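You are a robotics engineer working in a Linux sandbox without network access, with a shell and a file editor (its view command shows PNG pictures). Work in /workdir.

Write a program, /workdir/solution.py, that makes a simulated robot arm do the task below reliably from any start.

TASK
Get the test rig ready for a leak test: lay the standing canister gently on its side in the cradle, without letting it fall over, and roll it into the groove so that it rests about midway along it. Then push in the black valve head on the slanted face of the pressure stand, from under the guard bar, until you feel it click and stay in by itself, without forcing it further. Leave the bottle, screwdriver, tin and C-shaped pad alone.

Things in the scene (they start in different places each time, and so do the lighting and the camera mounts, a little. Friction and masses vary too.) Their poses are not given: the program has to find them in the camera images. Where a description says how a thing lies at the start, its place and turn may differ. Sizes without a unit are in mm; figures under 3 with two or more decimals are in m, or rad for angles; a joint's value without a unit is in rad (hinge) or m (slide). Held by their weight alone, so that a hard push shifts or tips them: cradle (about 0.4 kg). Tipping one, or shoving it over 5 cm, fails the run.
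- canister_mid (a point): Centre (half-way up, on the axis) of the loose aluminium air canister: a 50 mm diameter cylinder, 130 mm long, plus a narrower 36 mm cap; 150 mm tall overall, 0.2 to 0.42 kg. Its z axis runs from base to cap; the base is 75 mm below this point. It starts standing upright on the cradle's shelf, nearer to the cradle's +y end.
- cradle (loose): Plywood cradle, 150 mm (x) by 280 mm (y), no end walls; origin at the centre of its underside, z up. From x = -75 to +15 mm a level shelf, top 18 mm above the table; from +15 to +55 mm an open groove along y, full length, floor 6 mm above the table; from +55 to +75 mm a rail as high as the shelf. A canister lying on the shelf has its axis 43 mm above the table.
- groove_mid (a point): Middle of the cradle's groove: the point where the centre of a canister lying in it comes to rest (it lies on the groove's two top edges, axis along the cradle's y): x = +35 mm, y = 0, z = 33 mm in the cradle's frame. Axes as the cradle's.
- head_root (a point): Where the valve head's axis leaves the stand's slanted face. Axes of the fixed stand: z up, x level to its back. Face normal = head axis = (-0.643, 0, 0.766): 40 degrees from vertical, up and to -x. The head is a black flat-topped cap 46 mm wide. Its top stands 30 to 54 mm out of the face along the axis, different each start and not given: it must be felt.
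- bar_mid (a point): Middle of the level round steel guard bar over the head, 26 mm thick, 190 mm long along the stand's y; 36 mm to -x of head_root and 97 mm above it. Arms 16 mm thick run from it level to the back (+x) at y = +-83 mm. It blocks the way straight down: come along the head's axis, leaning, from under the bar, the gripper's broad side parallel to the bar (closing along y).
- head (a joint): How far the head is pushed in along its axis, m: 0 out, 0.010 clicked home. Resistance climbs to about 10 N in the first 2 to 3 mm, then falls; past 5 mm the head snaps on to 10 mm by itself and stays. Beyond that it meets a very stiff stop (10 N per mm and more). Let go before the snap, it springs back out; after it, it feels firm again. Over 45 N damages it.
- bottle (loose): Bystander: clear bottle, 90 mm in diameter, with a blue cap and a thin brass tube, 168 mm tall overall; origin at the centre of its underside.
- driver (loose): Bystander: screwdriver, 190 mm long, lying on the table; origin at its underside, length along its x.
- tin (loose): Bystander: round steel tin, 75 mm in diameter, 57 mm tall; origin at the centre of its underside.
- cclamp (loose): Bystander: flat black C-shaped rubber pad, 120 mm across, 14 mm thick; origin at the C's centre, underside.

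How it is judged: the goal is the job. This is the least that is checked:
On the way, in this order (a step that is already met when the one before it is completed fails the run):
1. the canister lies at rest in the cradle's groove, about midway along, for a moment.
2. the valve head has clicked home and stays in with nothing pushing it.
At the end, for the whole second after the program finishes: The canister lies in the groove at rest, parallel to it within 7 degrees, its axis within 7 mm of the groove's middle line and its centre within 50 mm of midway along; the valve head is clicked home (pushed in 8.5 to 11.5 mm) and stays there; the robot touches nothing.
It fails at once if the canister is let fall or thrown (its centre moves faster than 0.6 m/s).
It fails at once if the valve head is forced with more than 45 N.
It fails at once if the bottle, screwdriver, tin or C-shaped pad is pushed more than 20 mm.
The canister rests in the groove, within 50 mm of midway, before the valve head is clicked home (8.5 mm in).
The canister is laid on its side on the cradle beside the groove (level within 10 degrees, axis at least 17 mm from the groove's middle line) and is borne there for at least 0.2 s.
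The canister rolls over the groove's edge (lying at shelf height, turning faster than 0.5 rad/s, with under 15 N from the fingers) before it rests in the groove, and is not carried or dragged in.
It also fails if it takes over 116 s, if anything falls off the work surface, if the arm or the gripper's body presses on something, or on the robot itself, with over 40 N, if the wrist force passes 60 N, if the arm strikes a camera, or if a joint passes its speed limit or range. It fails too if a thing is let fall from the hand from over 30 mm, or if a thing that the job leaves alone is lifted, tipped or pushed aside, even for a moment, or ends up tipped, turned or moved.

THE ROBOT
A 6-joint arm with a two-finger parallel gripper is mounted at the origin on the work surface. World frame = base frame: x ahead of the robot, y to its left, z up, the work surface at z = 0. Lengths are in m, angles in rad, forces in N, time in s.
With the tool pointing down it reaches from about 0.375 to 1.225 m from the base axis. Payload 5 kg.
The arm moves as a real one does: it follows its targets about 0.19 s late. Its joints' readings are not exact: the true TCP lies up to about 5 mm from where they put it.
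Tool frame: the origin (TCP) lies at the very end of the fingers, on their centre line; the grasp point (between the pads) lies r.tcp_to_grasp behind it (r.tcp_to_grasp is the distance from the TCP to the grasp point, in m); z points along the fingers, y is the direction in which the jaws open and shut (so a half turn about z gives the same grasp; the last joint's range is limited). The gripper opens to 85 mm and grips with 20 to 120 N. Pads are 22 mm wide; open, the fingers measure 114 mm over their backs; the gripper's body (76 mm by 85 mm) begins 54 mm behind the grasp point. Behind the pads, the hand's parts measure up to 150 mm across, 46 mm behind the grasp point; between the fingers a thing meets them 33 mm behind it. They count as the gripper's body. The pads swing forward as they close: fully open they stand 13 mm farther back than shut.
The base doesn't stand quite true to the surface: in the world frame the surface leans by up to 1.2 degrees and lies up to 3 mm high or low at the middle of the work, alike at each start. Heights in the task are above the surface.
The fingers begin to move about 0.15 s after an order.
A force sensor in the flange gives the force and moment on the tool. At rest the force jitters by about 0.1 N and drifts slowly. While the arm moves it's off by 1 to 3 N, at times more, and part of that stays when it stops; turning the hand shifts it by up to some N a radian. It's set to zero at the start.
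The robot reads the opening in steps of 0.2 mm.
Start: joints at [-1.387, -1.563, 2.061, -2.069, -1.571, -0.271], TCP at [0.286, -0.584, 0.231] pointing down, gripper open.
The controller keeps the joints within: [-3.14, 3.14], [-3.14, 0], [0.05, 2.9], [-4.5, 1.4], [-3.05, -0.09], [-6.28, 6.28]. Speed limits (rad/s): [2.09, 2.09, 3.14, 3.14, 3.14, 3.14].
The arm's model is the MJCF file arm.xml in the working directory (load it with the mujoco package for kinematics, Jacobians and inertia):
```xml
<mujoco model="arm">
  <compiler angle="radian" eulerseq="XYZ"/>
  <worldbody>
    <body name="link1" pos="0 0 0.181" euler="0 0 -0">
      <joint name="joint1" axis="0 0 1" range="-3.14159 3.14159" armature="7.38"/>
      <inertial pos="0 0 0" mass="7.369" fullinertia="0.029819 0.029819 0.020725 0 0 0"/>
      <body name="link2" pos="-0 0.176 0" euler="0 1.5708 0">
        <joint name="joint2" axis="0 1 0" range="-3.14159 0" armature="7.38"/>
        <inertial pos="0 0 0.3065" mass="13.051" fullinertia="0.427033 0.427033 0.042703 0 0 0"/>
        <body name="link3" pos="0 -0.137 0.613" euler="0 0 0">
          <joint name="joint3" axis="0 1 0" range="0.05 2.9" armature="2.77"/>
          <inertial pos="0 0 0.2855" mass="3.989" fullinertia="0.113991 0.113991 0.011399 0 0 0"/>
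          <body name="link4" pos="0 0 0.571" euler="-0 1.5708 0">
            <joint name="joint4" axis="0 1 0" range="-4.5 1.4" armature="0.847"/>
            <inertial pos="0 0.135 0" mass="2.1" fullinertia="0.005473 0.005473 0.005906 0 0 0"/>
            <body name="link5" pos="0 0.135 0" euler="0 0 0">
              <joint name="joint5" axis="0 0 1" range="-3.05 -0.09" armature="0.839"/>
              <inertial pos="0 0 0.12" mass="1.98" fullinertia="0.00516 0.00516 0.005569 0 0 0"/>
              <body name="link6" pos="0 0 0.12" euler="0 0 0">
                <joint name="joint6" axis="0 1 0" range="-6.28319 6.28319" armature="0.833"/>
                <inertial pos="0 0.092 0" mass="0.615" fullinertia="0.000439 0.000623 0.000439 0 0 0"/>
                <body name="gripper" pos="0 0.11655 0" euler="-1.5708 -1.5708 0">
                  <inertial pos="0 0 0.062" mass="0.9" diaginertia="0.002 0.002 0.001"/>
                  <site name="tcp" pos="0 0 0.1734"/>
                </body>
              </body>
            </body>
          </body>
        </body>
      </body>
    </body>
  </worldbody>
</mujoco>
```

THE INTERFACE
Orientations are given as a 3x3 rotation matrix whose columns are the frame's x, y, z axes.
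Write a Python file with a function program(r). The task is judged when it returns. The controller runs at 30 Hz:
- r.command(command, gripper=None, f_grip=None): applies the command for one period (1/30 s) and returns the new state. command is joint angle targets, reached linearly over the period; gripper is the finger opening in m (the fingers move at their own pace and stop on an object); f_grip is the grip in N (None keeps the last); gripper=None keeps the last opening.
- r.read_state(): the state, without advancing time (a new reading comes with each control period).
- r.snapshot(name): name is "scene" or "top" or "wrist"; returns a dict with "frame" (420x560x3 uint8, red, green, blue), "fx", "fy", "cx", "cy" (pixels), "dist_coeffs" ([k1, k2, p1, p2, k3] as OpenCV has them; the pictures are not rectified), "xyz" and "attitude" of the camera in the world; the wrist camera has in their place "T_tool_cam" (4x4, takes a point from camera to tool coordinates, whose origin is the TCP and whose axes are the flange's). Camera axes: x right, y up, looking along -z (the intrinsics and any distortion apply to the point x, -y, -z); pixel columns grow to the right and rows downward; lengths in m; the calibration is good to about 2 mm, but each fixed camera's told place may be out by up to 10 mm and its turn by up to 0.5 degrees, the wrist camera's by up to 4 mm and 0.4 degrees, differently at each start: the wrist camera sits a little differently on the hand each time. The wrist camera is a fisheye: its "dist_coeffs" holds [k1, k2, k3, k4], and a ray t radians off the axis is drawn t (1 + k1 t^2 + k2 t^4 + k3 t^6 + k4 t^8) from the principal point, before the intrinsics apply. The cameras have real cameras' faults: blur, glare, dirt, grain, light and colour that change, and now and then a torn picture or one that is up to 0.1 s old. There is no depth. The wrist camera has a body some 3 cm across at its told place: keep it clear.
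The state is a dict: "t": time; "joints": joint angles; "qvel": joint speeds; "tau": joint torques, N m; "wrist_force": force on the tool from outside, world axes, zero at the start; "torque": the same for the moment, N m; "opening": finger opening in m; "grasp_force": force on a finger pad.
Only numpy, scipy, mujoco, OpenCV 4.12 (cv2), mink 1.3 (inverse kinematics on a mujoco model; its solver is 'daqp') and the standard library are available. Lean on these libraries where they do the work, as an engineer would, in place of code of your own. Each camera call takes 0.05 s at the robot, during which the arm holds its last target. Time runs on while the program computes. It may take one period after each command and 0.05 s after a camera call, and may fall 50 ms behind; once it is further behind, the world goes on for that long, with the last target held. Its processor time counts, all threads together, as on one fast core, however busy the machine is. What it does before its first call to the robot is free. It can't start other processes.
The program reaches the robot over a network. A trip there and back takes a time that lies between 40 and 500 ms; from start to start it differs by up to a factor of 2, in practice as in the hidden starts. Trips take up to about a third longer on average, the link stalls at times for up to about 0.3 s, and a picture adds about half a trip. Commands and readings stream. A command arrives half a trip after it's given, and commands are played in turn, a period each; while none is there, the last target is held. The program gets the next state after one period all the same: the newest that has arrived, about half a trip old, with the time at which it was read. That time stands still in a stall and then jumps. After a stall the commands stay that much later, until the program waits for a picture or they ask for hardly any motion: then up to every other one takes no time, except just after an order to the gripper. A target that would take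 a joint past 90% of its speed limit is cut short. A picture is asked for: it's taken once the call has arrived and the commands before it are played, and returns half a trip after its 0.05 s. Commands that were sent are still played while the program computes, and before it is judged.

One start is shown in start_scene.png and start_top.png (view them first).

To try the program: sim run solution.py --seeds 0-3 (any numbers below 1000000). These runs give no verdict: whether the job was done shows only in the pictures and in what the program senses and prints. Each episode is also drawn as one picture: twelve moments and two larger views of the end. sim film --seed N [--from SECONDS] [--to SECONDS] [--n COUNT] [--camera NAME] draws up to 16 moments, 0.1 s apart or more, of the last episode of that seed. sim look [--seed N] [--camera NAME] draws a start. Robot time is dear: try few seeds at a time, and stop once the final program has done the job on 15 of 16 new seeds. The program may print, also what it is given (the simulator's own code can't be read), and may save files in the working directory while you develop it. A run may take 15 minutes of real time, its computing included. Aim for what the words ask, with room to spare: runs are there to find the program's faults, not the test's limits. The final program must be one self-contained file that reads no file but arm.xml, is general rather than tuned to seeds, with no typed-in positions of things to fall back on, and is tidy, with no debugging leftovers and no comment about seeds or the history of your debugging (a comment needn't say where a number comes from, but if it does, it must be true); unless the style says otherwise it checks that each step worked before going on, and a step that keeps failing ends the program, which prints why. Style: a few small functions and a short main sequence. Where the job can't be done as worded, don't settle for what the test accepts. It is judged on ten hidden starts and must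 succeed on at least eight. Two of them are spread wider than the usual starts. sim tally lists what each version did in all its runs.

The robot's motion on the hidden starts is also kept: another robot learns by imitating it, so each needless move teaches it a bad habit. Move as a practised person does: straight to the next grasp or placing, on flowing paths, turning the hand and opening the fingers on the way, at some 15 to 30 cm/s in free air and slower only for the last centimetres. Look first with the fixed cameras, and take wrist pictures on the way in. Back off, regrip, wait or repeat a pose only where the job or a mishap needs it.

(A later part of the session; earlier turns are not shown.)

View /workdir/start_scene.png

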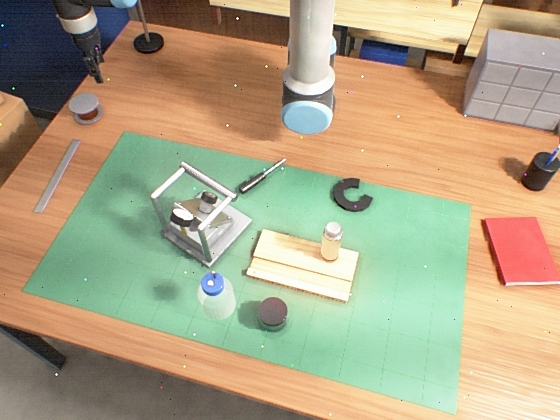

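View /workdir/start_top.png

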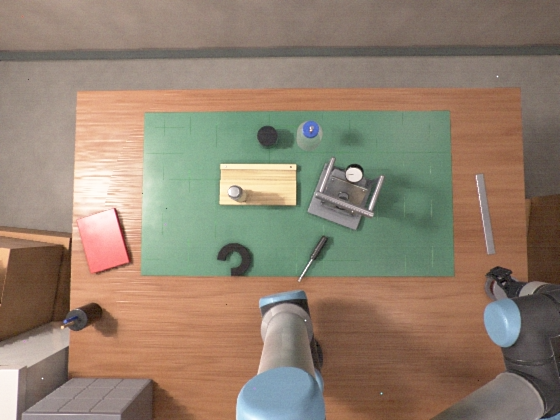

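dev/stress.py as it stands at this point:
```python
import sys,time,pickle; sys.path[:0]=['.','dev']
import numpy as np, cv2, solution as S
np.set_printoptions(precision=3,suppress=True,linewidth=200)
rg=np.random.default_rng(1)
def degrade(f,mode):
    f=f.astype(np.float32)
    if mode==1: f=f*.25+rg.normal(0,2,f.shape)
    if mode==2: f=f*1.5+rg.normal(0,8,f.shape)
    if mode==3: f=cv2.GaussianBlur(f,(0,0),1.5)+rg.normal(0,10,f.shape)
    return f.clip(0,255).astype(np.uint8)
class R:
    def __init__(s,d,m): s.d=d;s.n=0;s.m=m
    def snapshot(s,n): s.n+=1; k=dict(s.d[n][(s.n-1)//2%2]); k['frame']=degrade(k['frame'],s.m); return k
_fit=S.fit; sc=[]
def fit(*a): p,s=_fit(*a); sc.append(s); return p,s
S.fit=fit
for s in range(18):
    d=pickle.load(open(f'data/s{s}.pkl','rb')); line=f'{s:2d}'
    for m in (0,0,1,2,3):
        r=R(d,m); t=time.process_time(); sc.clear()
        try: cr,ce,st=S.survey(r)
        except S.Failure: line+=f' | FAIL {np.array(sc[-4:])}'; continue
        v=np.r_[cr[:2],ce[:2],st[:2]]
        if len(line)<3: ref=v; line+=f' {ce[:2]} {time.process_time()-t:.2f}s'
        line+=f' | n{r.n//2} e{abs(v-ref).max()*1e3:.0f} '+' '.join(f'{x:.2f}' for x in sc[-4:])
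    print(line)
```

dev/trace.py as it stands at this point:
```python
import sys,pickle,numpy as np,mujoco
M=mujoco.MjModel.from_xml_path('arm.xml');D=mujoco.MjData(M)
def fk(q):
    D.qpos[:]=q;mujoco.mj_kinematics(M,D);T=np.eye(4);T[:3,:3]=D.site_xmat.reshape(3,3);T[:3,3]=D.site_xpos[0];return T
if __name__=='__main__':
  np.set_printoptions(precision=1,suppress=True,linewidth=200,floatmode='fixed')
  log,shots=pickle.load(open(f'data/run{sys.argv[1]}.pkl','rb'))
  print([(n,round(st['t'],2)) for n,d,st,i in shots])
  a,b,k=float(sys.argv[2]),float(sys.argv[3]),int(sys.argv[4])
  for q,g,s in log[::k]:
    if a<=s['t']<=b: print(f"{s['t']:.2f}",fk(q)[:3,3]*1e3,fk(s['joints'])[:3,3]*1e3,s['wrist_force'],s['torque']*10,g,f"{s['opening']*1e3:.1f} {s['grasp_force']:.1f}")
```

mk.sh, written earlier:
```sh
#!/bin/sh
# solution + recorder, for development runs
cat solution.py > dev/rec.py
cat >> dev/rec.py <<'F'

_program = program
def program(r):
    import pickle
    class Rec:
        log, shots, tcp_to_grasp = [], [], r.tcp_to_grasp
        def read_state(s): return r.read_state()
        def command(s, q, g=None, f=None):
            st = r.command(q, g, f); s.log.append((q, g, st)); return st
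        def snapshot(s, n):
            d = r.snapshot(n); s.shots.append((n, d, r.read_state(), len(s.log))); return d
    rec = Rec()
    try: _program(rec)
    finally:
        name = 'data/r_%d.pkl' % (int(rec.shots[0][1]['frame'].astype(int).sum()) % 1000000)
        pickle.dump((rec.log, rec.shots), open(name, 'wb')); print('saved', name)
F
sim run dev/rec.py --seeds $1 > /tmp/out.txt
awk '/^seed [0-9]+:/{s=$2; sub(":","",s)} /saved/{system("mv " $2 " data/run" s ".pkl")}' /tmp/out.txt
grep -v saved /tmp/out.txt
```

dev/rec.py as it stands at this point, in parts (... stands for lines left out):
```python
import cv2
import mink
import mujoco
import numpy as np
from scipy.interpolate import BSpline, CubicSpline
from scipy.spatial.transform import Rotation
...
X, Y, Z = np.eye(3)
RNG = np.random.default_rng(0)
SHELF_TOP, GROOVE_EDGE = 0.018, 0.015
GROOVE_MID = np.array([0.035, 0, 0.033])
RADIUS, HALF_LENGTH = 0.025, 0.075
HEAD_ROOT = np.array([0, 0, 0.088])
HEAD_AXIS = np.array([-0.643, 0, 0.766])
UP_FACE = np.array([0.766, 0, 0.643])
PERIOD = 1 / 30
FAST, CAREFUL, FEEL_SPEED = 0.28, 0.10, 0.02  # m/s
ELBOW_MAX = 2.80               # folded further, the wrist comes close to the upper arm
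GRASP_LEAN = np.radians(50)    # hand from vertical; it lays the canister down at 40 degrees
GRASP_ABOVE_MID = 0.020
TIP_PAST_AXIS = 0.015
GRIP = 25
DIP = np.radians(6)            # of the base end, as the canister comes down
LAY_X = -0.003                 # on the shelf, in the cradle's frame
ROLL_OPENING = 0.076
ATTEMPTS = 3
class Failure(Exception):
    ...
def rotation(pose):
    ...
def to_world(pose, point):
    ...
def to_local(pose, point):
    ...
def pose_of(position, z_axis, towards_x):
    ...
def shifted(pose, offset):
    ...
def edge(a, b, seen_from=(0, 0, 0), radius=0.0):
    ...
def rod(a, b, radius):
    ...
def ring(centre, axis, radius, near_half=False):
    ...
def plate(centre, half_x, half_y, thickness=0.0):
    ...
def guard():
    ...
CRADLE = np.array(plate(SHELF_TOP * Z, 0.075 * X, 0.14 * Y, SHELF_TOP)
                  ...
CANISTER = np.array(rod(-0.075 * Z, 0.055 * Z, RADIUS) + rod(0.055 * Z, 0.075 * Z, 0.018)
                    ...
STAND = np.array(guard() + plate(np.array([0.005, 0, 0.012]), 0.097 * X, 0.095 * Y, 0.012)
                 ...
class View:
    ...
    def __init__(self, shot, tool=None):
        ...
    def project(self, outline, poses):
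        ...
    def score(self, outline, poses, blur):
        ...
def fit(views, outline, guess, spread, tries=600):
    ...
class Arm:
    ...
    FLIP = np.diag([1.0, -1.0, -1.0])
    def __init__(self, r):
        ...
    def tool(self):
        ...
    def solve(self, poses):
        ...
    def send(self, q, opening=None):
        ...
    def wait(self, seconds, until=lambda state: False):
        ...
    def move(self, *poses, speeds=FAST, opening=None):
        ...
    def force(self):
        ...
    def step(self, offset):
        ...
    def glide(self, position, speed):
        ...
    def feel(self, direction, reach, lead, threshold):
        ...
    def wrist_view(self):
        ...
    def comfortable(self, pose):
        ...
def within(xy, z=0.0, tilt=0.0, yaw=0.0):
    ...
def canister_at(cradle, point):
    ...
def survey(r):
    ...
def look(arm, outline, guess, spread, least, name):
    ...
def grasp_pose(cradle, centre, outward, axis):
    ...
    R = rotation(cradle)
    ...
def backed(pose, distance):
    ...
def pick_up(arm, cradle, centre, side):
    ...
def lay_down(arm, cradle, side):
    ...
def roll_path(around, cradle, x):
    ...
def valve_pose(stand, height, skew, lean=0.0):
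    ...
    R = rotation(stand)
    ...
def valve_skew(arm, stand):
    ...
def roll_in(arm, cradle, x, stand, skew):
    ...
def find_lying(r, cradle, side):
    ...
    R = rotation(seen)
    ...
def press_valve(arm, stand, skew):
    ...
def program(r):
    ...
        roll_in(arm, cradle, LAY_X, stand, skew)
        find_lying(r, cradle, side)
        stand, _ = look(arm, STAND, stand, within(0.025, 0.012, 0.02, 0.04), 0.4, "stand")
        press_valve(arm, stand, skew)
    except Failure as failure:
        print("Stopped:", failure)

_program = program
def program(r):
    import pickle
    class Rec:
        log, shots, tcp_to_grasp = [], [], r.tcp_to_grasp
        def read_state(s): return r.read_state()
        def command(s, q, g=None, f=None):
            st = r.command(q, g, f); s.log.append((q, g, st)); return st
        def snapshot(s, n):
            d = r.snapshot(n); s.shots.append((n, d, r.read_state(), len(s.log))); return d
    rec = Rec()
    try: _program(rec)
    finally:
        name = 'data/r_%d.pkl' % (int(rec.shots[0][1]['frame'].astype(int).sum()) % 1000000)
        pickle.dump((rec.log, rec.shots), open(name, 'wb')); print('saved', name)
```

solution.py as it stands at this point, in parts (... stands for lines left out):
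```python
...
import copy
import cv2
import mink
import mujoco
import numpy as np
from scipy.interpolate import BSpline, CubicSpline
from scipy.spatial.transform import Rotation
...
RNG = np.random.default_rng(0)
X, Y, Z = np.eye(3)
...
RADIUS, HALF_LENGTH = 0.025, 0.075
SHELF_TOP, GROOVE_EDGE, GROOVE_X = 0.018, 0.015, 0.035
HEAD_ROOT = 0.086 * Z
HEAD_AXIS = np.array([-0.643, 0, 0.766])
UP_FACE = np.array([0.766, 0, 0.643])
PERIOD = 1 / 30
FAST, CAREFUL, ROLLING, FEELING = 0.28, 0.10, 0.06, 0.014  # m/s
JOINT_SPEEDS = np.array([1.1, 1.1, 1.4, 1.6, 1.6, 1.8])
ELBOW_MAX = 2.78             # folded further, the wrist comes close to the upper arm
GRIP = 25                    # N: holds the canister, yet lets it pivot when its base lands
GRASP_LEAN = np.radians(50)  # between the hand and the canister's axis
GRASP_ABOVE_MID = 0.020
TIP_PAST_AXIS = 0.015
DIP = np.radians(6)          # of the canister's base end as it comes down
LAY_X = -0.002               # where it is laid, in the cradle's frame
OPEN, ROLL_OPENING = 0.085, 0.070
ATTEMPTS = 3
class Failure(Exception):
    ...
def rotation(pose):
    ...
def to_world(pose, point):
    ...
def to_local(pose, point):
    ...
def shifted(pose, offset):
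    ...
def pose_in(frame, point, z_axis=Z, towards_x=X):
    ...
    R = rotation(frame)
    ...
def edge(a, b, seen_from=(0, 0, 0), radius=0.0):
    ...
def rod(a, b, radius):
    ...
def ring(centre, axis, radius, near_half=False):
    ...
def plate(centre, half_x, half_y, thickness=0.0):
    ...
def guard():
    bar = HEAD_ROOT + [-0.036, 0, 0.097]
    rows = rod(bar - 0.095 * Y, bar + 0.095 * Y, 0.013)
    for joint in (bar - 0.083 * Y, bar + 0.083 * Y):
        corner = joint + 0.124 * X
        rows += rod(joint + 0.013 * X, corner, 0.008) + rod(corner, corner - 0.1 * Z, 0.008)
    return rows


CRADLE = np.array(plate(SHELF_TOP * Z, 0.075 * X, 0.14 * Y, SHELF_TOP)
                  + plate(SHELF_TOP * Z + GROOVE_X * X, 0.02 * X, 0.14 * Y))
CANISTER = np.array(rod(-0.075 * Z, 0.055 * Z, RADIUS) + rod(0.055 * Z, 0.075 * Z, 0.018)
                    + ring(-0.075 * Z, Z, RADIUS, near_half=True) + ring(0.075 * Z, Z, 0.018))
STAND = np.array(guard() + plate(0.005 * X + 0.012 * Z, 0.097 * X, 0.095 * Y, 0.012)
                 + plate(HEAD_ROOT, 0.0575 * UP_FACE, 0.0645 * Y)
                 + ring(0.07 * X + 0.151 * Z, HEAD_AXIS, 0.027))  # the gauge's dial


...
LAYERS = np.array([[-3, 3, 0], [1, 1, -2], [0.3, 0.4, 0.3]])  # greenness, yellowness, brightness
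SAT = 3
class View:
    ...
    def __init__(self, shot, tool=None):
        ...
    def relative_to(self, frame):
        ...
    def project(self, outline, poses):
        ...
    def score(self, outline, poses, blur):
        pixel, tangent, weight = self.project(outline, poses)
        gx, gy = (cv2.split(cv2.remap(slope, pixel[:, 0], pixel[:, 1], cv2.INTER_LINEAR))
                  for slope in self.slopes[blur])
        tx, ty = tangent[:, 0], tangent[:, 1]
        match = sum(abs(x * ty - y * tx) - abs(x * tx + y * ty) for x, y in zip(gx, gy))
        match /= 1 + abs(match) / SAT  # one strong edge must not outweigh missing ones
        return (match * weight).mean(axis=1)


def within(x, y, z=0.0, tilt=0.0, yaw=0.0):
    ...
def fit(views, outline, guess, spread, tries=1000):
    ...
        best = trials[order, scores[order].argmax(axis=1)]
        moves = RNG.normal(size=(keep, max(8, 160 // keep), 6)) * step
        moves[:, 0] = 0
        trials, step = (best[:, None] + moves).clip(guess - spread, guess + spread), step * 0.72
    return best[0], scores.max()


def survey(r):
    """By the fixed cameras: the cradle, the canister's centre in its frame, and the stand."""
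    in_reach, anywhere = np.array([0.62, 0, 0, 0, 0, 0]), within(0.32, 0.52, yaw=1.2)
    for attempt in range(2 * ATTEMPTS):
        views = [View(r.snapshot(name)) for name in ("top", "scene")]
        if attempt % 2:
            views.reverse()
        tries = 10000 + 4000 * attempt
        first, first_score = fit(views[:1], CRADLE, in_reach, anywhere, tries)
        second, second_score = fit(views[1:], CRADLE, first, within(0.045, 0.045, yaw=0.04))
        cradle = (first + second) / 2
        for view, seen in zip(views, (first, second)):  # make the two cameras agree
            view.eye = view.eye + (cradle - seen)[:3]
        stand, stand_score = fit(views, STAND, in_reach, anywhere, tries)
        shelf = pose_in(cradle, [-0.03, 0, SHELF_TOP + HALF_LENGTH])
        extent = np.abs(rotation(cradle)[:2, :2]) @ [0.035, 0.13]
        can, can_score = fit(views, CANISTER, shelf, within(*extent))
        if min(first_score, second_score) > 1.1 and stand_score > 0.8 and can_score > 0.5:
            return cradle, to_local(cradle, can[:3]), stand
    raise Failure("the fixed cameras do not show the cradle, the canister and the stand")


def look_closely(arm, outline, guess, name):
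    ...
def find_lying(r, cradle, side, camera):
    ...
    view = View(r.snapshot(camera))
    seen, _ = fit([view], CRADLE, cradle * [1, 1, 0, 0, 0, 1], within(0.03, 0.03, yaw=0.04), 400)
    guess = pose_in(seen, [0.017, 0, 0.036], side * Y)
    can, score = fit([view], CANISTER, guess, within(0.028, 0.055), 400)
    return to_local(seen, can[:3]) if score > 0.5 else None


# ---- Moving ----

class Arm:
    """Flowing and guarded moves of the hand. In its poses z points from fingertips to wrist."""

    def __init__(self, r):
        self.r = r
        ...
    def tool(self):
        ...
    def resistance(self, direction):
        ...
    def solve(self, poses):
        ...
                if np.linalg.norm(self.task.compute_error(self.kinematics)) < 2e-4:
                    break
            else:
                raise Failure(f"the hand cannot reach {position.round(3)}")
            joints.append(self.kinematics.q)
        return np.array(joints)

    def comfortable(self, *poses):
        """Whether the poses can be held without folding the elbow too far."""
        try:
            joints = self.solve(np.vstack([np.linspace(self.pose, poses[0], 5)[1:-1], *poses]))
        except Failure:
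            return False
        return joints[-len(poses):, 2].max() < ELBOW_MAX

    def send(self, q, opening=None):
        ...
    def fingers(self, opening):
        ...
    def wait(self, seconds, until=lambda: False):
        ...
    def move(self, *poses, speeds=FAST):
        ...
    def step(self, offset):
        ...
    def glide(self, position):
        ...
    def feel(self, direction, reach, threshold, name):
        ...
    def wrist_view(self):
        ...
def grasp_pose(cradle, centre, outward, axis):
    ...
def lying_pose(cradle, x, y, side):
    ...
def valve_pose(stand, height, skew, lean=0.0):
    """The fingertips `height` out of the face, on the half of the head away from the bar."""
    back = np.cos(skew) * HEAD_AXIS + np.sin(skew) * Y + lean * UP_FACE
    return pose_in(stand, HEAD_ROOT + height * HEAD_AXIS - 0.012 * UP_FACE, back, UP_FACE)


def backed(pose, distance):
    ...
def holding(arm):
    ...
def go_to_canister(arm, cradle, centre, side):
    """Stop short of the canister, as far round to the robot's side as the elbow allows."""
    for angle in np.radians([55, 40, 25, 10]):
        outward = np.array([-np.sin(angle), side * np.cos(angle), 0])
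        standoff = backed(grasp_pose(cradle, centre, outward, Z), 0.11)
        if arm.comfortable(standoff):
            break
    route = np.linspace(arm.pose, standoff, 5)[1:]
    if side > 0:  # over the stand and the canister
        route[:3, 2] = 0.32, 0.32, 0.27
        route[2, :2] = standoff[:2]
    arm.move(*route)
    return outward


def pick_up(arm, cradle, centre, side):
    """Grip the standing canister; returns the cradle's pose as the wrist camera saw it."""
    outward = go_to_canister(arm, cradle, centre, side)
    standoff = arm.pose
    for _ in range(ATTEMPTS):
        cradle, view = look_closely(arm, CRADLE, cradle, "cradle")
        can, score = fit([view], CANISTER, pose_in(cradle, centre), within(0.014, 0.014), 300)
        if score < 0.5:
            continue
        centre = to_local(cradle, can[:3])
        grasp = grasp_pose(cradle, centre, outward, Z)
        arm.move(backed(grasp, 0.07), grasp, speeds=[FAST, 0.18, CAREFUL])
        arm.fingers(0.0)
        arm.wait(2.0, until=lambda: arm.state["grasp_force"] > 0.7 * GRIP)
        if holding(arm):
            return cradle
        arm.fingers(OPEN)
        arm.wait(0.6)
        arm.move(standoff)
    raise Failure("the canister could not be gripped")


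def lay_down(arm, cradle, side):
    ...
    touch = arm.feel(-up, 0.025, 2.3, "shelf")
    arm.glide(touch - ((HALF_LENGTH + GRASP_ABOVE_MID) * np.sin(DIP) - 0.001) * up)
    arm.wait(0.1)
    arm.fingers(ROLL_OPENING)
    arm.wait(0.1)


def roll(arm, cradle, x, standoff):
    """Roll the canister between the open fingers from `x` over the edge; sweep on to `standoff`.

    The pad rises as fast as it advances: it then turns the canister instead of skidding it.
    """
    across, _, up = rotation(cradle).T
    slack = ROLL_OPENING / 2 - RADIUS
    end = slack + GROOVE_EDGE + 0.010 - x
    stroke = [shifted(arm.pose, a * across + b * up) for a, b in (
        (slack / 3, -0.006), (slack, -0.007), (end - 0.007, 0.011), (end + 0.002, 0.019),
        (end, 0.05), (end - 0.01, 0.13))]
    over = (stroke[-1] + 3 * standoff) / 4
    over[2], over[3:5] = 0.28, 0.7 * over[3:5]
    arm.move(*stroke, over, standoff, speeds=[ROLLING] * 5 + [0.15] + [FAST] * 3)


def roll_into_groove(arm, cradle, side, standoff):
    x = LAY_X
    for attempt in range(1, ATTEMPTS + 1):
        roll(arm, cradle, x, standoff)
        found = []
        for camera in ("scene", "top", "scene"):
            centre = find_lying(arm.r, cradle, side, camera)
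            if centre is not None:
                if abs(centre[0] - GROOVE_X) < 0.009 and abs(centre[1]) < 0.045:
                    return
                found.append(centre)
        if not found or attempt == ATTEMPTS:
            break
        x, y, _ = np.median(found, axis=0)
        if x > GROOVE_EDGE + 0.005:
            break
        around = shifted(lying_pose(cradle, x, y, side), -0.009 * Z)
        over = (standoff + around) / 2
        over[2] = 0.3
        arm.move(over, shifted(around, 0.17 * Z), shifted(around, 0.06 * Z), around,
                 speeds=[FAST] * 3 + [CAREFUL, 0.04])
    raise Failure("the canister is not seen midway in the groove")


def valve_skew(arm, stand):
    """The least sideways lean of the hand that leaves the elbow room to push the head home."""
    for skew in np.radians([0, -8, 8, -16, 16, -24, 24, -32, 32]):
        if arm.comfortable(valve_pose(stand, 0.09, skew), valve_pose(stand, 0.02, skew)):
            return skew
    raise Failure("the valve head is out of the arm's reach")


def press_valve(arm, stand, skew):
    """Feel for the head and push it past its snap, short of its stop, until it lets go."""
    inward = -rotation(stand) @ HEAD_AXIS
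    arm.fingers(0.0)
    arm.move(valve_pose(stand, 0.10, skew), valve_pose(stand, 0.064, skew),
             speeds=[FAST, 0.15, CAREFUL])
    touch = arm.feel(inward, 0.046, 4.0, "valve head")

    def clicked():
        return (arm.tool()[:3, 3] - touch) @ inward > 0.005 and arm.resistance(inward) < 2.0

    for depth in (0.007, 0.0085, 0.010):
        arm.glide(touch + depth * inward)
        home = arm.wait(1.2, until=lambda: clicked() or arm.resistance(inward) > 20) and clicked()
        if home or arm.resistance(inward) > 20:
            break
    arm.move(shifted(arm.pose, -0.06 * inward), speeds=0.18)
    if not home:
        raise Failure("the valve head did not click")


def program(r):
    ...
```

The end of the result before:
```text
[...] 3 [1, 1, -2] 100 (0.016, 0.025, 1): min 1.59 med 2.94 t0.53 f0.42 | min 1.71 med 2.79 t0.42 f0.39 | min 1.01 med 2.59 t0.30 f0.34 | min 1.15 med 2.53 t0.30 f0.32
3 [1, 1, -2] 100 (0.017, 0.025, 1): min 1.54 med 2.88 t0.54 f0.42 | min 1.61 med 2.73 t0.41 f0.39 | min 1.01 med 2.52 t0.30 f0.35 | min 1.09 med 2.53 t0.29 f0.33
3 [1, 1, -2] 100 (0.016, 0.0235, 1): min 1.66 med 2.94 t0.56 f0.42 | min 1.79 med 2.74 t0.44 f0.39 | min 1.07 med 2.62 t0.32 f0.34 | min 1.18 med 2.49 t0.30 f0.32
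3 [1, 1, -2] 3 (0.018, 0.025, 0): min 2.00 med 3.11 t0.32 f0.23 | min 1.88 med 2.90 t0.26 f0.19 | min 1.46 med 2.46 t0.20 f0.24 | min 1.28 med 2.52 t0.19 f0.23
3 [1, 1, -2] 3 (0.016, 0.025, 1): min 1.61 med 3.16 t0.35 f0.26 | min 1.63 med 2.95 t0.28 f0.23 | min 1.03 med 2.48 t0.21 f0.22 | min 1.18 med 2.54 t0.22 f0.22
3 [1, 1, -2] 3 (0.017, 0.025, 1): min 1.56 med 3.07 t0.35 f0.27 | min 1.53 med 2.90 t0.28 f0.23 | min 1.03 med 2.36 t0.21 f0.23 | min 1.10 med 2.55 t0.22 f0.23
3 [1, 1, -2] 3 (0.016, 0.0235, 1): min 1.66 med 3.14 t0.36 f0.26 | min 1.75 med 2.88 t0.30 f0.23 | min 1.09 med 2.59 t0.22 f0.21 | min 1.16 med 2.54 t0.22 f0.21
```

```bash
cd /workdir; python - <<'E'
v=open('solution.py').read()
v=v.replace("        match /= 1 + abs(match) / SAT  # one strong edge must not outweigh missing ones\n","").replace("SAT = 3\n","")
v=v.replace("ring(-0.075 * Z, Z, RADIUS, near_half=True) + ring(0.075 * Z, Z, 0.018))","ring(-0.075 * Z, Z, 0.024, near_half=True) + ring(0.075 * Z, Z, 0.017))")
a=v.index('def survey('); b=v.index('# ---- Moving')
v=v[:a]+'''def find_standing(views):
    """The standing canister's centre and score, from views relative to the cradle."""
    shelf = np.array([-0.03, 0, SHELF_TOP + HALF_LENGTH, 0, 0, 0])
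    pose, score = fit(views, CANISTER, shelf, within(0.028, 0.125))
    return pose[:3], score


def survey(r):
    """By the fixed cameras: the cradle, the canister's centre in its frame, and the stand."""
    in_reach, anywhere = np.array([0.62, 0, 0, 0, 0, 0]), within(0.32, 0.52, yaw=1.2)
    for attempt in range(2 * ATTEMPTS):
        views = [View(r.snapshot(name)) for name in ("scene", "top")]
        if attempt % 2:
            views.reverse()
        tries = 10000 + 4000 * attempt
        first, first_score = fit(views[:1], CRADLE, in_reach, anywhere, tries)
        second, second_score = fit(views[1:], CRADLE, first, within(0.045, 0.045, yaw=0.04))
        centre, can_score = find_standing([*map(View.relative_to, views, (first, second))])
        cradle = (first + second) / 2
        for view, seen in zip(views, (first, second)):  # make the two cameras agree
            view.eye = view.eye + (cradle - seen)[:3]
        stand, stand_score = fit(views, STAND, in_reach, anywhere, tries)
        scores = np.array([(first_score + second_score) / 2, can_score, stand_score])
        apart = np.linalg.norm(stand[:2] - cradle[:2]) > 0.2
        if apart and np.all(scores > 0.9 ** attempt * np.array([1.1, 0.42, 0.8])):
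            return cradle, centre, stand
    raise Failure("the fixed cameras do not show the cradle, the canister and the stand")


def look_closely(arm, outline, guess, name):
    """A pose refined by the wrist camera, and the view it was found in."""
    for attempt in range(2 * ATTEMPTS):
        view = arm.wrist_view()
        pose, score = fit([view], outline, guess, within(0.03, 0.03, 0.012, 0.02, 0.04), 2000)
        if score > 0.9 ** attempt * 0.8:
            return pose, view
    raise Failure(f"the wrist camera does not show the {name}")


def find_lying(r, cradle, side, camera):
    """By a fixed camera: the lying canister's centre in the cradle's frame, or None."""
    view = View(r.snapshot(camera))
    seen, _ = fit([view], CRADLE, cradle * [1, 1, 0, 0, 0, 1], within(0.03, 0.03, yaw=0.04), 400)
    lying = np.array([0.017, 0, 0.035, -side * np.pi / 2, 0, 0])
    pose, score = fit([view.relative_to(seen)], CANISTER, lying, within(0.028, 0.055), 400)
    return pose[:3] if score > 0.5 else None


'''+v[b:]
v=v.replace('''        can, score = fit([view], CANISTER, pose_in(cradle, centre), within(0.014, 0.014), 300)
        if score < 0.5:
            continue
        centre = to_local(cradle, can[:3])
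''','''        seen, score = find_standing([view.relative_to(cradle)])
        if score < 0.5 and np.linalg.norm(seen - centre) > 0.01:
            continue
        centre = seen
''')
open('solution.py','w').write(v)
E
sed -i 's/f\*1.5/f*1.4/' dev/stress.py; OMP_NUM_THREADS=1 python dev/stress.py
```

```text
 0 [-0.034  0.018] 0.87s | n1 e0 1.42 1.62 0.78 1.20 | n1 e0 1.42 1.62 0.79 1.21 | n1 e1 1.23 1.31 0.62 0.94 | n4 e3 1.17 0.94 0.39 1.10 | n3 e1 0.90 0.90 0.49 0.73
 1 [-0.044  0.086] 0.85s | n1 e0 1.93 2.28 0.88 1.11 | n1 e0 1.93 2.28 0.87 1.11 | n1 e0 1.62 1.96 0.67 0.83 | n1 e1 1.93 1.68 0.59 0.92 | n4 e1 1.54 1.30 0.49 0.66
 2 [-0.034  0.086] 0.82s | n1 e0 2.02 2.14 0.80 1.28 | n1 e0 2.02 2.14 0.80 1.28 | n1 e1 1.73 1.98 0.65 1.03 | n1 e2 1.83 1.83 0.79 1.16 | n1 e2 1.26 1.42 0.58 0.84
 3 [-0.027  0.037] 0.84s | n1 e0 2.06 2.24 0.93 1.18 | n1 e0 2.06 2.24 0.93 1.18 | n1 e1 1.80 1.90 0.79 0.92 | n1 e0 1.79 1.82 1.01 1.03 | n2 e1 1.47 1.37 0.62 0.73
 4 [-0.026  0.058] 0.85s | n1 e0 2.14 2.23 0.83 1.20 | n1 e0 2.14 2.23 0.84 1.20 | n1 e1 1.67 1.85 0.65 0.85 | n1 e1 2.03 1.82 0.87 1.02 | n3 e2 1.30 1.41 0.38 0.66
 5 [-0.023  0.08 ] 0.86s | n1 e0 2.01 2.40 0.85 1.08 | n1 e0 2.01 2.40 0.85 1.07 | n1 e1 1.75 2.12 0.68 0.85 | n1 e1 2.08 1.56 0.70 0.97 | n3 e2 1.42 1.53 0.54 0.68
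 6 [-0.023 -0.061] 0.99s | n1 e0 2.30 2.46 0.98 1.15 | n1 e0 2.30 2.46 0.97 1.15 | n1 e1 1.99 2.23 0.82 0.94 | n1 e0 2.04 1.93 0.82 1.11 | n2 e1 1.58 1.52 0.64 0.81
 7 [-0.028  0.093] 0.93s | n1 e0 2.05 2.69 0.96 1.19 | n1 e1 2.05 2.69 0.95 1.19 | n2 e1 2.31 1.21 0.77 0.77 | n1 e1 1.62 2.04 0.89 0.96 | n4 e2 1.78 0.94 0.55 0.64
 8 [-0.025  0.105] 0.84s | n1 e0 1.70 2.55 0.76 1.30 | n1 e0 1.70 2.54 0.76 1.30 | n1 e0 1.47 2.18 0.66 1.03 | n1 e2 1.08 1.96 0.50 1.10 | n2 e1 1.57 1.00 0.51 0.83
 9 [-0.019  0.082] 0.91s | n1 e0 1.86 1.62 0.94 0.96 | n1 e0 1.86 1.62 0.94 0.96 | n1 e1 1.54 1.41 0.82 0.84 | n2 e2 1.19 1.24 0.59 0.77 | n3 e1 1.12 0.99 0.62 0.67
10 [-0.028 -0.003] 0.89s | n1 e0 2.22 1.89 0.91 1.24 | n1 e0 2.22 1.89 0.91 1.25 | n1 e1 1.86 1.64 0.84 0.96 | n1 e1 2.00 1.33 0.85 1.13 | n2 e2 1.15 1.43 0.57 0.81
11 [-0.028  0.075] 0.86s | n1 e0 2.29 1.09 0.53 1.22 | n1 e0 2.29 1.09 0.53 1.22 | n1 e2 1.79 0.84 0.45 0.95 | n3 e1 2.03 0.32 0.41 0.95 | FAIL [0.716 1.495 0.244 0.709]
12 [-0.026  0.035] 0.84s | n1 e0 1.79 2.25 0.89 1.15 | n1 e0 1.79 2.25 0.89 1.15 | n1 e1 1.48 1.92 0.73 0.94 | n1 e1 1.19 1.75 0.66 1.02 | n2 e3 1.48 1.20 0.60 0.78
13 [-0.037 -0.005] 0.87s | n1 e0 1.87 1.98 1.12 1.04 | n1 e0 1.87 1.98 1.12 1.04 | n1 e0 1.58 1.72 0.90 0.86 | n1 e1 1.28 1.91 1.05 0.95 | n3 e1 1.22 1.29 0.70 0.67
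14 [-0.027  0.048] 0.89s | n1 e0 2.00 2.09 0.96 1.05 | n1 e0 2.00 2.09 0.96 1.05 | n1 e0 1.72 1.86 0.75 0.85 | n1 e0 2.01 1.61 1.04 0.86 | n3 e1 1.35 1.33 0.57 0.65
15 [-0.019  0.018] 0.84s | n1 e0 1.87 1.90 0.86 1.15 | n1 e0 1.87 1.90 0.85 1.15 | n2 e1 1.60 1.34 0.67 0.77 | n1 e1 1.57 1.51 0.61 0.95 | n4 e3 1.17 1.07 0.47 0.65
16 [-0.026  0.048] 0.83s | n1 e0 1.90 2.11 0.74 1.04 | n1 e0 1.90 2.11 0.73 1.04 | n2 e1 1.88 1.47 0.63 0.73 | n1 e1 1.65 1.79 0.71 0.90 | n4 e2 1.42 1.17 0.46 0.60
17 [-0.043  0.053] 0.85s | n1 e0 2.31 1.95 0.82 1.19 | n1 e0 2.30 1.95 0.84 1.21 | n1 e1 1.81 1.68 0.70 0.91 | n1 e1 2.15 1.32 0.67 1.04 | n3 e2 1.43 1.34 0.48 0.67
```

```bash
cd /workdir; cat > dev/offline.py <<'E'
"""kinematic dry run with fake perception: clearances, joint ranges, durations"""
import sys; sys.path[:0]=['.','dev']
import numpy as np, solution as S, clear as C
from trace import fk
from multiprocessing import Pool
class R:
    def __init__(s): s.q=np.array([-1.387,-1.563,2.061,-2.069,-1.571,-0.271]); s.log=[]
    def read_state(s): return dict(joints=s.q,wrist_force=np.zeros(3),opening=.05,grasp_force=30,t=0)
    def command(s,q,g=None,f=None): s.q=q; s.log.append((q,g)); return s.read_state()
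class V:
    def relative_to(s,f): return s
def run(a):
    cr,ce,st=a
    r=R(); S.survey=lambda r:(cr,ce,st); S.look_closely=lambda a,o,g,n:(g,V()); S.find_standing=lambda v:(ce,2)
    S.find_lying=lambda *a:np.array([.035,0,0]); marks=[]; msg=[]
    S.print=lambda *a:msg.append(a) if 'Stop' in str(a[0]) else None
    def feel(self,d,reach,*a):
        marks.append(len(r.log)); self.glide(self.pose[:3]+d*(.01 if reach<.03 else .036)); return self.pose[:3]
    S.Arm.feel=feel
    S.program(r); Q=np.array([q for q,g in r.log]); tag=f'{cr[[0,1,5]]} {ce[1]:.2f} {st[[0,1,5]]}'
    if msg: return -1,0,0,0,0,f'{tag} FAIL {msg} at {len(Q)}'
    I=list(enumerate(Q)); G=[i for i,(q,g) in enumerate(r.log) if g is not None]
    a=min((*C.clear(q,st,C.SELF),i) for i,q in I[::3])
    b=min((*C.clear(q,st,C.STAND),i) for i,q in I[:G[2]:3])
    c=min((*C.clear(q,st,[p for p in C.STAND if p[0]!='fing']),i) for i,q in I[G[2]::3])
    # carried canister: lowest point over the shelf after lift-off, nearest to the stand
    T0=fk(Q[G[0]]); w=S.to_world(cr,ce); ends=[np.linalg.inv(T0)@np.r_[w+s*.075*S.Z,1] for s in(-1,1)]; low=[]
    for q in Q[G[0]+12:marks[0]]:
        p,k=[(fk(q)@e)[:3] for e in ends]; ax=(k-p)/.15; low.append(p[2]-.025*np.hypot(*ax[:2])-.018)
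    # fingertips vs standing canister on the way to the stand-off
    near=min(np.hypot(max(np.linalg.norm(p[:2]-w[:2])-.025,0),max(p[2]-.168,0)) for q in Q[:G[0]-32] for y in(-.057,0,.057) for p in[(fk(q)@[0,y,0,1])[:3]])
    return a[0],b[0],c[0],min(low),near,f'{tag} {len(Q)/30:.1f}s q3 {Q[:,2].max():.2f} self{a} stand{b} {c} low {min(low):.3f} near {near:.3f}'
P=lambda x,y,w:np.array([x,y,0,0,0,w])
if __name__=='__main__':
  np.set_printoptions(precision=2,suppress=True); g=np.random.default_rng(0); J=[]
  while len(J)<160:
    s=g.choice([-1,1]); cr=P(g.uniform(.43,.72),s*g.uniform(.08,.32),g.uniform(-.3,.3)); st=P(g.uniform(.39,.7),-s*g.uniform(.08,.35),g.uniform(-.7,.7))
    if abs(cr[1]-st[1])<.28 or np.hypot(*st[:2])<.47 or abs(st[5]-np.arctan2(st[1],st[0]))>.65: continue
    J.append((cr,np.array([g.uniform(-.045,-.018),g.uniform(-.11,.11),.093]),st))
  O=Pool(4).map(run,J); F=[o for o in O if o[0]<0]; O=[o for o in O if o[0]>=0]
  print(len(F),'fail'); [print(o[-1]) for o in F]
  for k in range(5): print(k); [print(' ',o[-1]) for o in sorted(O,key=lambda o:o[k])[:4]]
E
OMP_NUM_THREADS=1 python dev/offline.py
```

```text
2 fail
[ 0.68 -0.09 -0.1 ] -0.10 [0.44 0.2  0.41] FAIL [('Stopped:', Failure("the valve head is out of the arm's reach"))] at 0
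[ 0.44 -0.17 -0.11] 0.10 [0.41 0.29 0.1 ] 15.5s q3 2.86 self(-0.02, 'links', 'ua0', 63) stand(0.043, 'fing', 'bar', 312) (-0.003, 'body', 'bar', 411) low 0.010 near 0.048
0
  [ 0.45  0.25 -0.25] 0.06 [ 0.51 -0.32 -0.04] 17.4s q3 2.65 self(0.043, 'cam', 'fa1', 123) stand(0.05, 'fing', 'bar', 375) (-0.003, 'body', 'bar', 481) low 0.010 near 0.048
  [ 0.44 -0.1  -0.13] -0.04 [ 0.65  0.19 -0.32] 14.6s q3 2.78 self(0.044, 'links', 'ua0', 54) stand(0.05, 'fing', 'bar', 294) (-0.003, 'body', 'bar', 398) low 0.010 near 0.048
  [ 0.45  0.21 -0.29] 0.02 [ 0.52 -0.19 -0.58] 16.5s q3 2.77 self(0.045, 'cam', 'fa1', 114) stand(0.044, 'fing', 'bar', 348) (-0.003, 'body', 'bar', 441) low 0.010 near 0.048
  [ 0.46  0.18 -0.3 ] 0.07 [ 0.62 -0.31 -0.51] 16.7s q3 2.57 self(0.048, 'cam', 'fa1', 114) stand(0.05, 'fing', 'bar', 357) (-0.003, 'body', 'bar', 460) low 0.010 near 0.048
1
  [ 0.64  0.12 -0.23] 0.03 [ 0.44 -0.19 -0.36] 16.5s q3 2.75 self(0.065, 'body', 'fa1', 105) stand(0.018, 'fing', 'bar', 342) (-0.003, 'body', 'bar', 383) low 0.010 near 0.048
  [ 0.67 -0.2  -0.01] 0.04 [0.47 0.12 0.3 ] 14.9s q3 2.75 self(0.082, 'links', 'ua0', 303) stand(0.021, 'fing', 'bar', 294) (-0.003, 'body', 'bar', 335) low 0.010 near 0.048
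  [0.68 0.22 0.17] -0.01 [ 0.45 -0.17 -0.17] 16.9s q3 2.76 self(0.075, 'body', 'fa1', 186) stand(0.022, 'fing', 'bar', 351) (-0.003, 'body', 'bar', 414) low 0.010 near 0.048
  [ 0.65 -0.31  0.05] 0.02 [0.49 0.13 0.24] 14.8s q3 2.76 self(0.076, 'w2a', 'ua1', 408) stand(0.024, 'fing', 'bar', 291) (-0.003, 'body', 'bar', 332) low 0.010 near 0.048
2
  [ 0.51  0.09 -0.29] 0.01 [ 0.64 -0.33  0.15] 16.0s q3 2.62 self(0.06, 'body', 'fa1', 96) stand(0.05, 'fing', 'bar', 333) (-0.003, 'body', 'bar', 439) low 0.010 near 0.048
  [ 0.7   0.28 -0.3 ] 0.08 [ 0.66 -0.09  0.32] 17.1s q3 2.57 self(0.051, 'body', 'fa1', 126) stand(0.041, 'fing', 'bar', 357) (-0.003, 'body', 'bar', 473) low 0.010 near 0.048
  [ 0.52 -0.18 -0.28] -0.03 [0.43 0.26 0.21] 15.0s q3 2.78 self(0.066, 'w2a', 'ua0', 444) stand(0.035, 'fing', 'bar', 297) (-0.003, 'body', 'bar', 378) low 0.010 near 0.048
  [0.72 0.32 0.11] 0.05 [ 0.59 -0.27 -0.16] 17.6s q3 2.64 self(0.067, 'body', 'fa1', 177) stand(0.048, 'fing', 'bar', 375) (-0.003, 'body', 'bar', 488) low 0.010 near 0.048
3
  [0.57 0.14 0.2 ] -0.09 [ 0.52 -0.31 -0.33] 15.9s q3 2.75 self(0.073, 'body', 'fa1', 168) stand(0.05, 'fing', 'bar', 330) (-0.003, 'body', 'bar', 436) low 0.010 near 0.048
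  [0.53 0.25 0.29] -0.09 [ 0.61 -0.32 -0.68] 16.4s q3 2.74 self(0.075, 'body', 'fa1', 177) stand(0.05, 'fing', 'bar', 348) (-0.003, 'body', 'bar', 451) low 0.010 near 0.048
  [0.58 0.13 0.09] -0.07 [ 0.48 -0.35 -0.55] 16.0s q3 2.75 self(0.074, 'body', 'fa1', 252) stand(0.05, 'fing', 'bar', 336) (-0.003, 'body', 'bar', 442) low 0.010 near 0.048
  [0.5  0.21 0.23] -0.04 [ 0.59 -0.24 -0.66] 16.2s q3 2.76 self(0.075, 'body', 'fa1', 267) stand(0.05, 'fing', 'bar', 342) (-0.003, 'body', 'bar', 445) low 0.010 near 0.048
4
  [ 0.54 -0.17 -0.15] 0.10 [0.48 0.19 0.65] 14.7s q3 2.77 self(0.069, 'w2a', 'ua0', 87) stand(0.038, 'fing', 'bar', 297) (-0.003, 'body', 'bar', 371) low 0.010 near 0.048
  [0.45 0.22 0.14] -0.04 [ 0.64 -0.24 -0.52] 16.5s q3 2.78 self(0.063, 'w2a', 'ua0', 132) stand(0.05, 'fing', 'bar', 351) (-0.003, 'body', 'bar', 455) low 0.010 near 0.048
  [0.46 0.14 0.17] 0.03 [ 0.51 -0.33 -0.17] 16.6s q3 2.78 self(0.067, 'w2a', 'ua0', 123) stand(0.05, 'fing', 'bar', 354) (-0.003, 'body', 'bar', 458) low 0.010 near 0.048
  [0.44 0.12 0.23] -0.11 [ 0.63 -0.23 -0.39] 15.6s q3 2.80 self(0.056, 'w2a', 'ua0', 111) stand(0.05, 'fing', 'bar', 324) (-0.003, 'body', 'bar', 427) low 0.010 near 0.048
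```

```bash
cd /workdir; python - <<'E'
v=open('solution.py').read()
a=v.index('    def comfortable('); b=v.index('    def send(')
v=v[:a]+'''    def choose(self, options, poses_for):
        """The first option whose poses leave the elbow room, or else the one that leaves most."""
        folds = []
        for option in options:
            poses = poses_for(option)
            try:
                joints = self.solve(np.vstack([np.linspace(self.pose, poses[0], 5)[1:-1], *poses]))
            except Failure:
                continue
            folds.append((joints[-len(poses):, 2].max(), option))
            if folds[-1][0] < ELBOW_MAX:
                break
        if not folds:
            raise Failure("the work is out of the arm's reach")
        return min(folds)[1]

'''+v[b:]
a=v.index('    for angle in np.radians([55'); b=v.index('def pick_up')
v=v[:a]+'''    def outward(angle):
        return np.array([-np.sin(angle), side * np.cos(angle), 0])

    def short_by(distance, angle):
        return backed(grasp_pose(cradle, centre, outward(angle), Z), distance)

    angle = arm.choose(np.radians([55, 40, 25, 10, -5]), lambda a: [short_by(0.2, a), short_by(0, a)])
    standoff = short_by(0.11, angle)
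    route = np.linspace(arm.pose, standoff, 5)[1:]
    route[:2, 3:5] /= 2  # lean late, which keeps the wrist away from the shoulder
    if side > 0:  # over the stand and the canister
        route[:3, 2] = 0.32, 0.32, 0.27
        route[2, :2] = standoff[:2]
    arm.move(*route)
    return outward(angle)


'''+v[b:]
a=v.index('    for skew in np.radians([0'); b=v.index('def press_valve')
v=v[:a]+'''    return arm.choose(np.radians([0, -8, 8, -16, 16, -24, 24, -32, 32]),
                      lambda skew: [valve_pose(stand, height, skew) for height in (0.09, 0.02)])


'''+v[b:]
v=v.replace("- 0.012 * UP_FACE","- 0.015 * UP_FACE")
v=v.replace('''    over = (stroke[-1] + 3 * standoff) / 4
    over[2], over[3:5] = 0.28, 0.7 * over[3:5]
    arm.move(*stroke, over, standoff, speeds=[ROLLING] * 5 + [0.15] + [FAST] * 3)
''','''    arm.move(*stroke, *over_guard(stroke[-1], standoff), standoff,
             speeds=[ROLLING] * 5 + [0.15] + [FAST] * 4)
''')
v=v.replace('''def roll(arm''','''def over_guard(start, standoff):
    """Two poses that lead from over the cradle to the valve's standoff, clear of the guard."""
    poses = start + np.outer([0.5, 0.95], standoff - start)
    poses[:, 2] = 0.25
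    poses[:, 3:5] *= 0.75
    return poses


def roll(arm''')
v=v.replace('''        over = (standoff + around) / 2
        over[2] = 0.3
        arm.move(over, shifted(around, 0.17 * Z), shifted(around, 0.06 * Z), around,
                 speeds=[FAST] * 3 + [CAREFUL, 0.04])
''','''        arm.move(*over_guard(around, standoff)[::-1], shifted(around, 0.15 * Z),
                 shifted(around, 0.06 * Z), around, speeds=[FAST] * 4 + [CAREFUL, 0.04])
''')
open('solution.py','w').write(v)
E
OMP_NUM_THREADS=1 python dev/offline.py | head -19
```

```text
0 fail
0
  [ 0.45  0.25 -0.25] 0.06 [ 0.51 -0.32 -0.04] 17.4s q3 2.65 self(0.043, 'cam', 'fa1', 120) stand(0.052, 'fing', 'bar', 375) (0.0, 'body', 'bar', 480) low 0.010 near 0.048
  [ 0.44 -0.17 -0.11] 0.10 [0.41 0.29 0.1 ] 15.6s q3 2.76 self(0.043, 'links', 'ua0', 60) stand(0.046, 'fing', 'bar', 318) (0.0, 'body', 'bar', 414) low 0.010 near 0.048
  [ 0.45  0.21 -0.29] 0.02 [ 0.52 -0.19 -0.58] 16.5s q3 2.77 self(0.045, 'cam', 'fa1', 111) stand(0.046, 'fing', 'bar', 348) (0.0, 'body', 'bar', 441) low 0.010 near 0.048
  [ 0.43  0.17 -0.25] -0.08 [ 0.59 -0.15  0.28] 16.0s q3 2.68 self(0.047, 'cam', 'fa1', 99) stand(0.052, 'fing', 'bar', 333) (0.0, 'body', 'bar', 439) low 0.010 near 0.048
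1
  [ 0.64  0.12 -0.23] 0.03 [ 0.44 -0.19 -0.36] 16.5s q3 2.76 self(0.065, 'body', 'fa1', 105) stand(0.027, 'fing', 'bar', 345) (0.0, 'body', 'bar', 383) low 0.010 near 0.048
  [ 0.68 -0.09 -0.1 ] -0.10 [0.44 0.2  0.41] 15.0s q3 2.79 self(0.062, 'w2a', 'ua1', 426) stand(0.028, 'fing', 'bar', 297) (0.0, 'body', 'bar', 336) low 0.010 near 0.048
  [ 0.67 -0.2  -0.01] 0.04 [0.47 0.12 0.3 ] 15.0s q3 2.76 self(0.078, 'links', 'ua0', 312) stand(0.028, 'fing', 'bar', 297) (0.0, 'body', 'bar', 336) low 0.010 near 0.048
  [ 0.65 -0.31  0.05] 0.02 [0.49 0.13 0.24] 14.9s q3 2.77 self(0.074, 'w2a', 'ua1', 402) stand(0.029, 'fing', 'bar', 294) (0.0, 'body', 'bar', 333) low 0.010 near 0.048
2
  [ 0.51  0.09 -0.29] 0.01 [ 0.64 -0.33  0.15] 16.0s q3 2.62 self(0.06, 'body', 'fa1', 96) stand(0.052, 'fing', 'bar', 336) (0.0, 'body', 'bar', 440) low 0.010 near 0.048
  [ 0.7   0.28 -0.3 ] 0.08 [ 0.66 -0.09  0.32] 17.2s q3 2.58 self(0.051, 'body', 'fa1', 126) stand(0.052, 'fing', 'bar', 366) (0.0, 'body', 'bar', 475) low 0.010 near 0.048
  [ 0.52 -0.18 -0.28] -0.03 [0.43 0.26 0.21] 15.0s q3 2.73 self(0.071, 'body', 'fa1', 324) stand(0.034, 'fing', 'bar', 300) (0.0, 'body', 'bar', 357) low 0.010 near 0.048
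  [0.72 0.32 0.11] 0.05 [ 0.59 -0.27 -0.16] 17.7s q3 2.64 self(0.067, 'body', 'fa1', 177) stand(0.052, 'fing', 'bar', 381) (0.0, 'body', 'bar', 489) low 0.010 near 0.048
3
  [0.57 0.14 0.2 ] -0.09 [ 0.52 -0.31 -0.33] 15.9s q3 2.75 self(0.073, 'body', 'fa1', 168) stand(0.052, 'fing', 'bar', 330) (0.0, 'body', 'bar', 436) low 0.010 near 0.048
  [0.52 0.14 0.22] -0.04 [ 0.66 -0.22 -0.22] 15.7s q3 2.80 self(0.055, 'w2a', 'ua0', 99) stand(0.052, 'fing', 'bar', 327) (0.0, 'body', 'bar', 431) low 0.010 near 0.048
```

```bash
cd /workdir; python - <<'E'
s=open('dev/mk.sh').read()
s=s.replace('''_program = program
''','''_program, _fit, _feel, _choose, _lying, _press = program, fit, Arm.feel, Arm.choose, find_lying, press_valve
np.set_printoptions(precision=1, suppress=True, linewidth=200)
notes = []
def fit(views, outline, guess, *a):
    p, s = _fit(views, outline, guess, *a)
    name = 'cr' if outline is CRADLE else 'st' if outline is STAND else 'can'
    notes.append(f"{name}{((p if name == 'can' else p - guess * (guess[0] != .62))[:3] * 1e3).round().astype(int).tolist()}{s:.2f}".replace(' ', '')); return p, s
def feel(self, d, *a):
    s = self.pose[:3]; t = _feel(self, d, *a); notes.append(f"FELT {a[-1]} {(t - s) @ d * 1e3:.1f} t={self.state['t']:.1f}"); return t
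def choose(self, *a):
    o = _choose(self, *a); notes.append(f"angle {np.degrees(o):.0f}"); return o
Arm.feel, Arm.choose = feel, choose
''').replace("print('saved', name)","print(' '.join(notes)); print('saved', name)")
open('dev/mk.sh','w').write(s)
E
dev/mk.sh 6-8; dev/mk.sh 11
```

```text
seed 6: ran (22.31 s, 1.64 s of it while the program computed)
  peaks (forces smoothed over 0.04 s; joint_speed as a share of its limit): {'wrist_N': 46.35, 'joint_speed': 0.58}
  printed:
    The canister is in the groove and the valve head has clicked home.
    cr[677,146,0]2.30 cr[-11,-6,0]2.44 can[-23,-61,93]0.96 st[552,-250,0]1.16 angle 0 angle 55 cr[-2,2,0]1.29 can[-20,-60,93]0.72 FELT shelf 12.3 t=10.4 cr[8,1,0]2.00 can[36,0,35]1.20 st[-3,-3,6]1.20 FELT valve head 27.5 t=19.5
seed 7: ran (20.8 s, 1.68 s of it while the program computed)
  peaks (forces smoothed over 0.04 s; joint_speed as a share of its limit): {'wrist_N': 8.01, 'joint_speed': 0.58}
  printed:
    The canister is in the groove and the valve head has clicked home.
    cr[567,-250,0]2.04 cr[11,-9,0]2.67 can[-28,93,93]0.97 st[438,307,0]1.17 angle 0 angle 55 cr[5,-9,8]1.38 can[-31,94,93]1.05 FELT shelf 11.3 t=9.0 cr[-11,13,0]1.88 can[39,3,35]0.86 st[7,2,2]1.42 FELT valve head 22.6 t=18.2
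seed 8: ran (18.01 s, 1.7 s of it while the program computed)
  peaks (forces smoothed over 0.04 s; joint_speed as a share of its limit): {'wrist_N': 56.49, 'joint_speed': 0.58}
  printed:
    Stopped: the canister is not seen midway in the groove
    cr[552,278,0]1.66 cr[-13,-2,0]2.51 can[-25,105,93]0.74 st[471,-111,0]1.30 angle -8 angle 55 cr[-8,12,0]1.71 can[-26,100,93]0.88 FELT shelf 10.0 t=10.9 cr[16,-11,0]1.70 can[27,7,35]0.48 cr[2,-13,0]2.55 can[45,9,35]0.86 cr[16,-11,0]1.70 can[28,7,35]0.48
seed 6 drawn, picture: /workdir/pics/film_24_6.png
seed 7 drawn, picture: /workdir/pics/film_24_7.png
seed 8 drawn, picture: /workdir/pics/film_24_8.png
3 run
seed 11: ran (21.01 s, 1.62 s of it while the program computed)
  peaks (forces smoothed over 0.04 s; joint_speed as a share of its limit): {'wrist_N': 15.87, 'joint_speed': 0.58}
  printed:
    The canister is in the groove and the valve head has clicked home.
    cr[514,115,0]2.29 cr[-6,4,0]1.24 can[-28,75,93]0.60 st[404,-258,0]1.23 angle -32 angle 55 cr[5,8,1]1.75 can[-29,79,93]0.60 FELT shelf 4.7 t=9.8 cr[-2,-11,0]2.11 can[37,-2,35]1.23 st[7,-1,1]1.10 FELT valve head 26.7 t=18.4
seed 11 drawn, picture: /workdir/pics/film_25_11.png
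1 run
```

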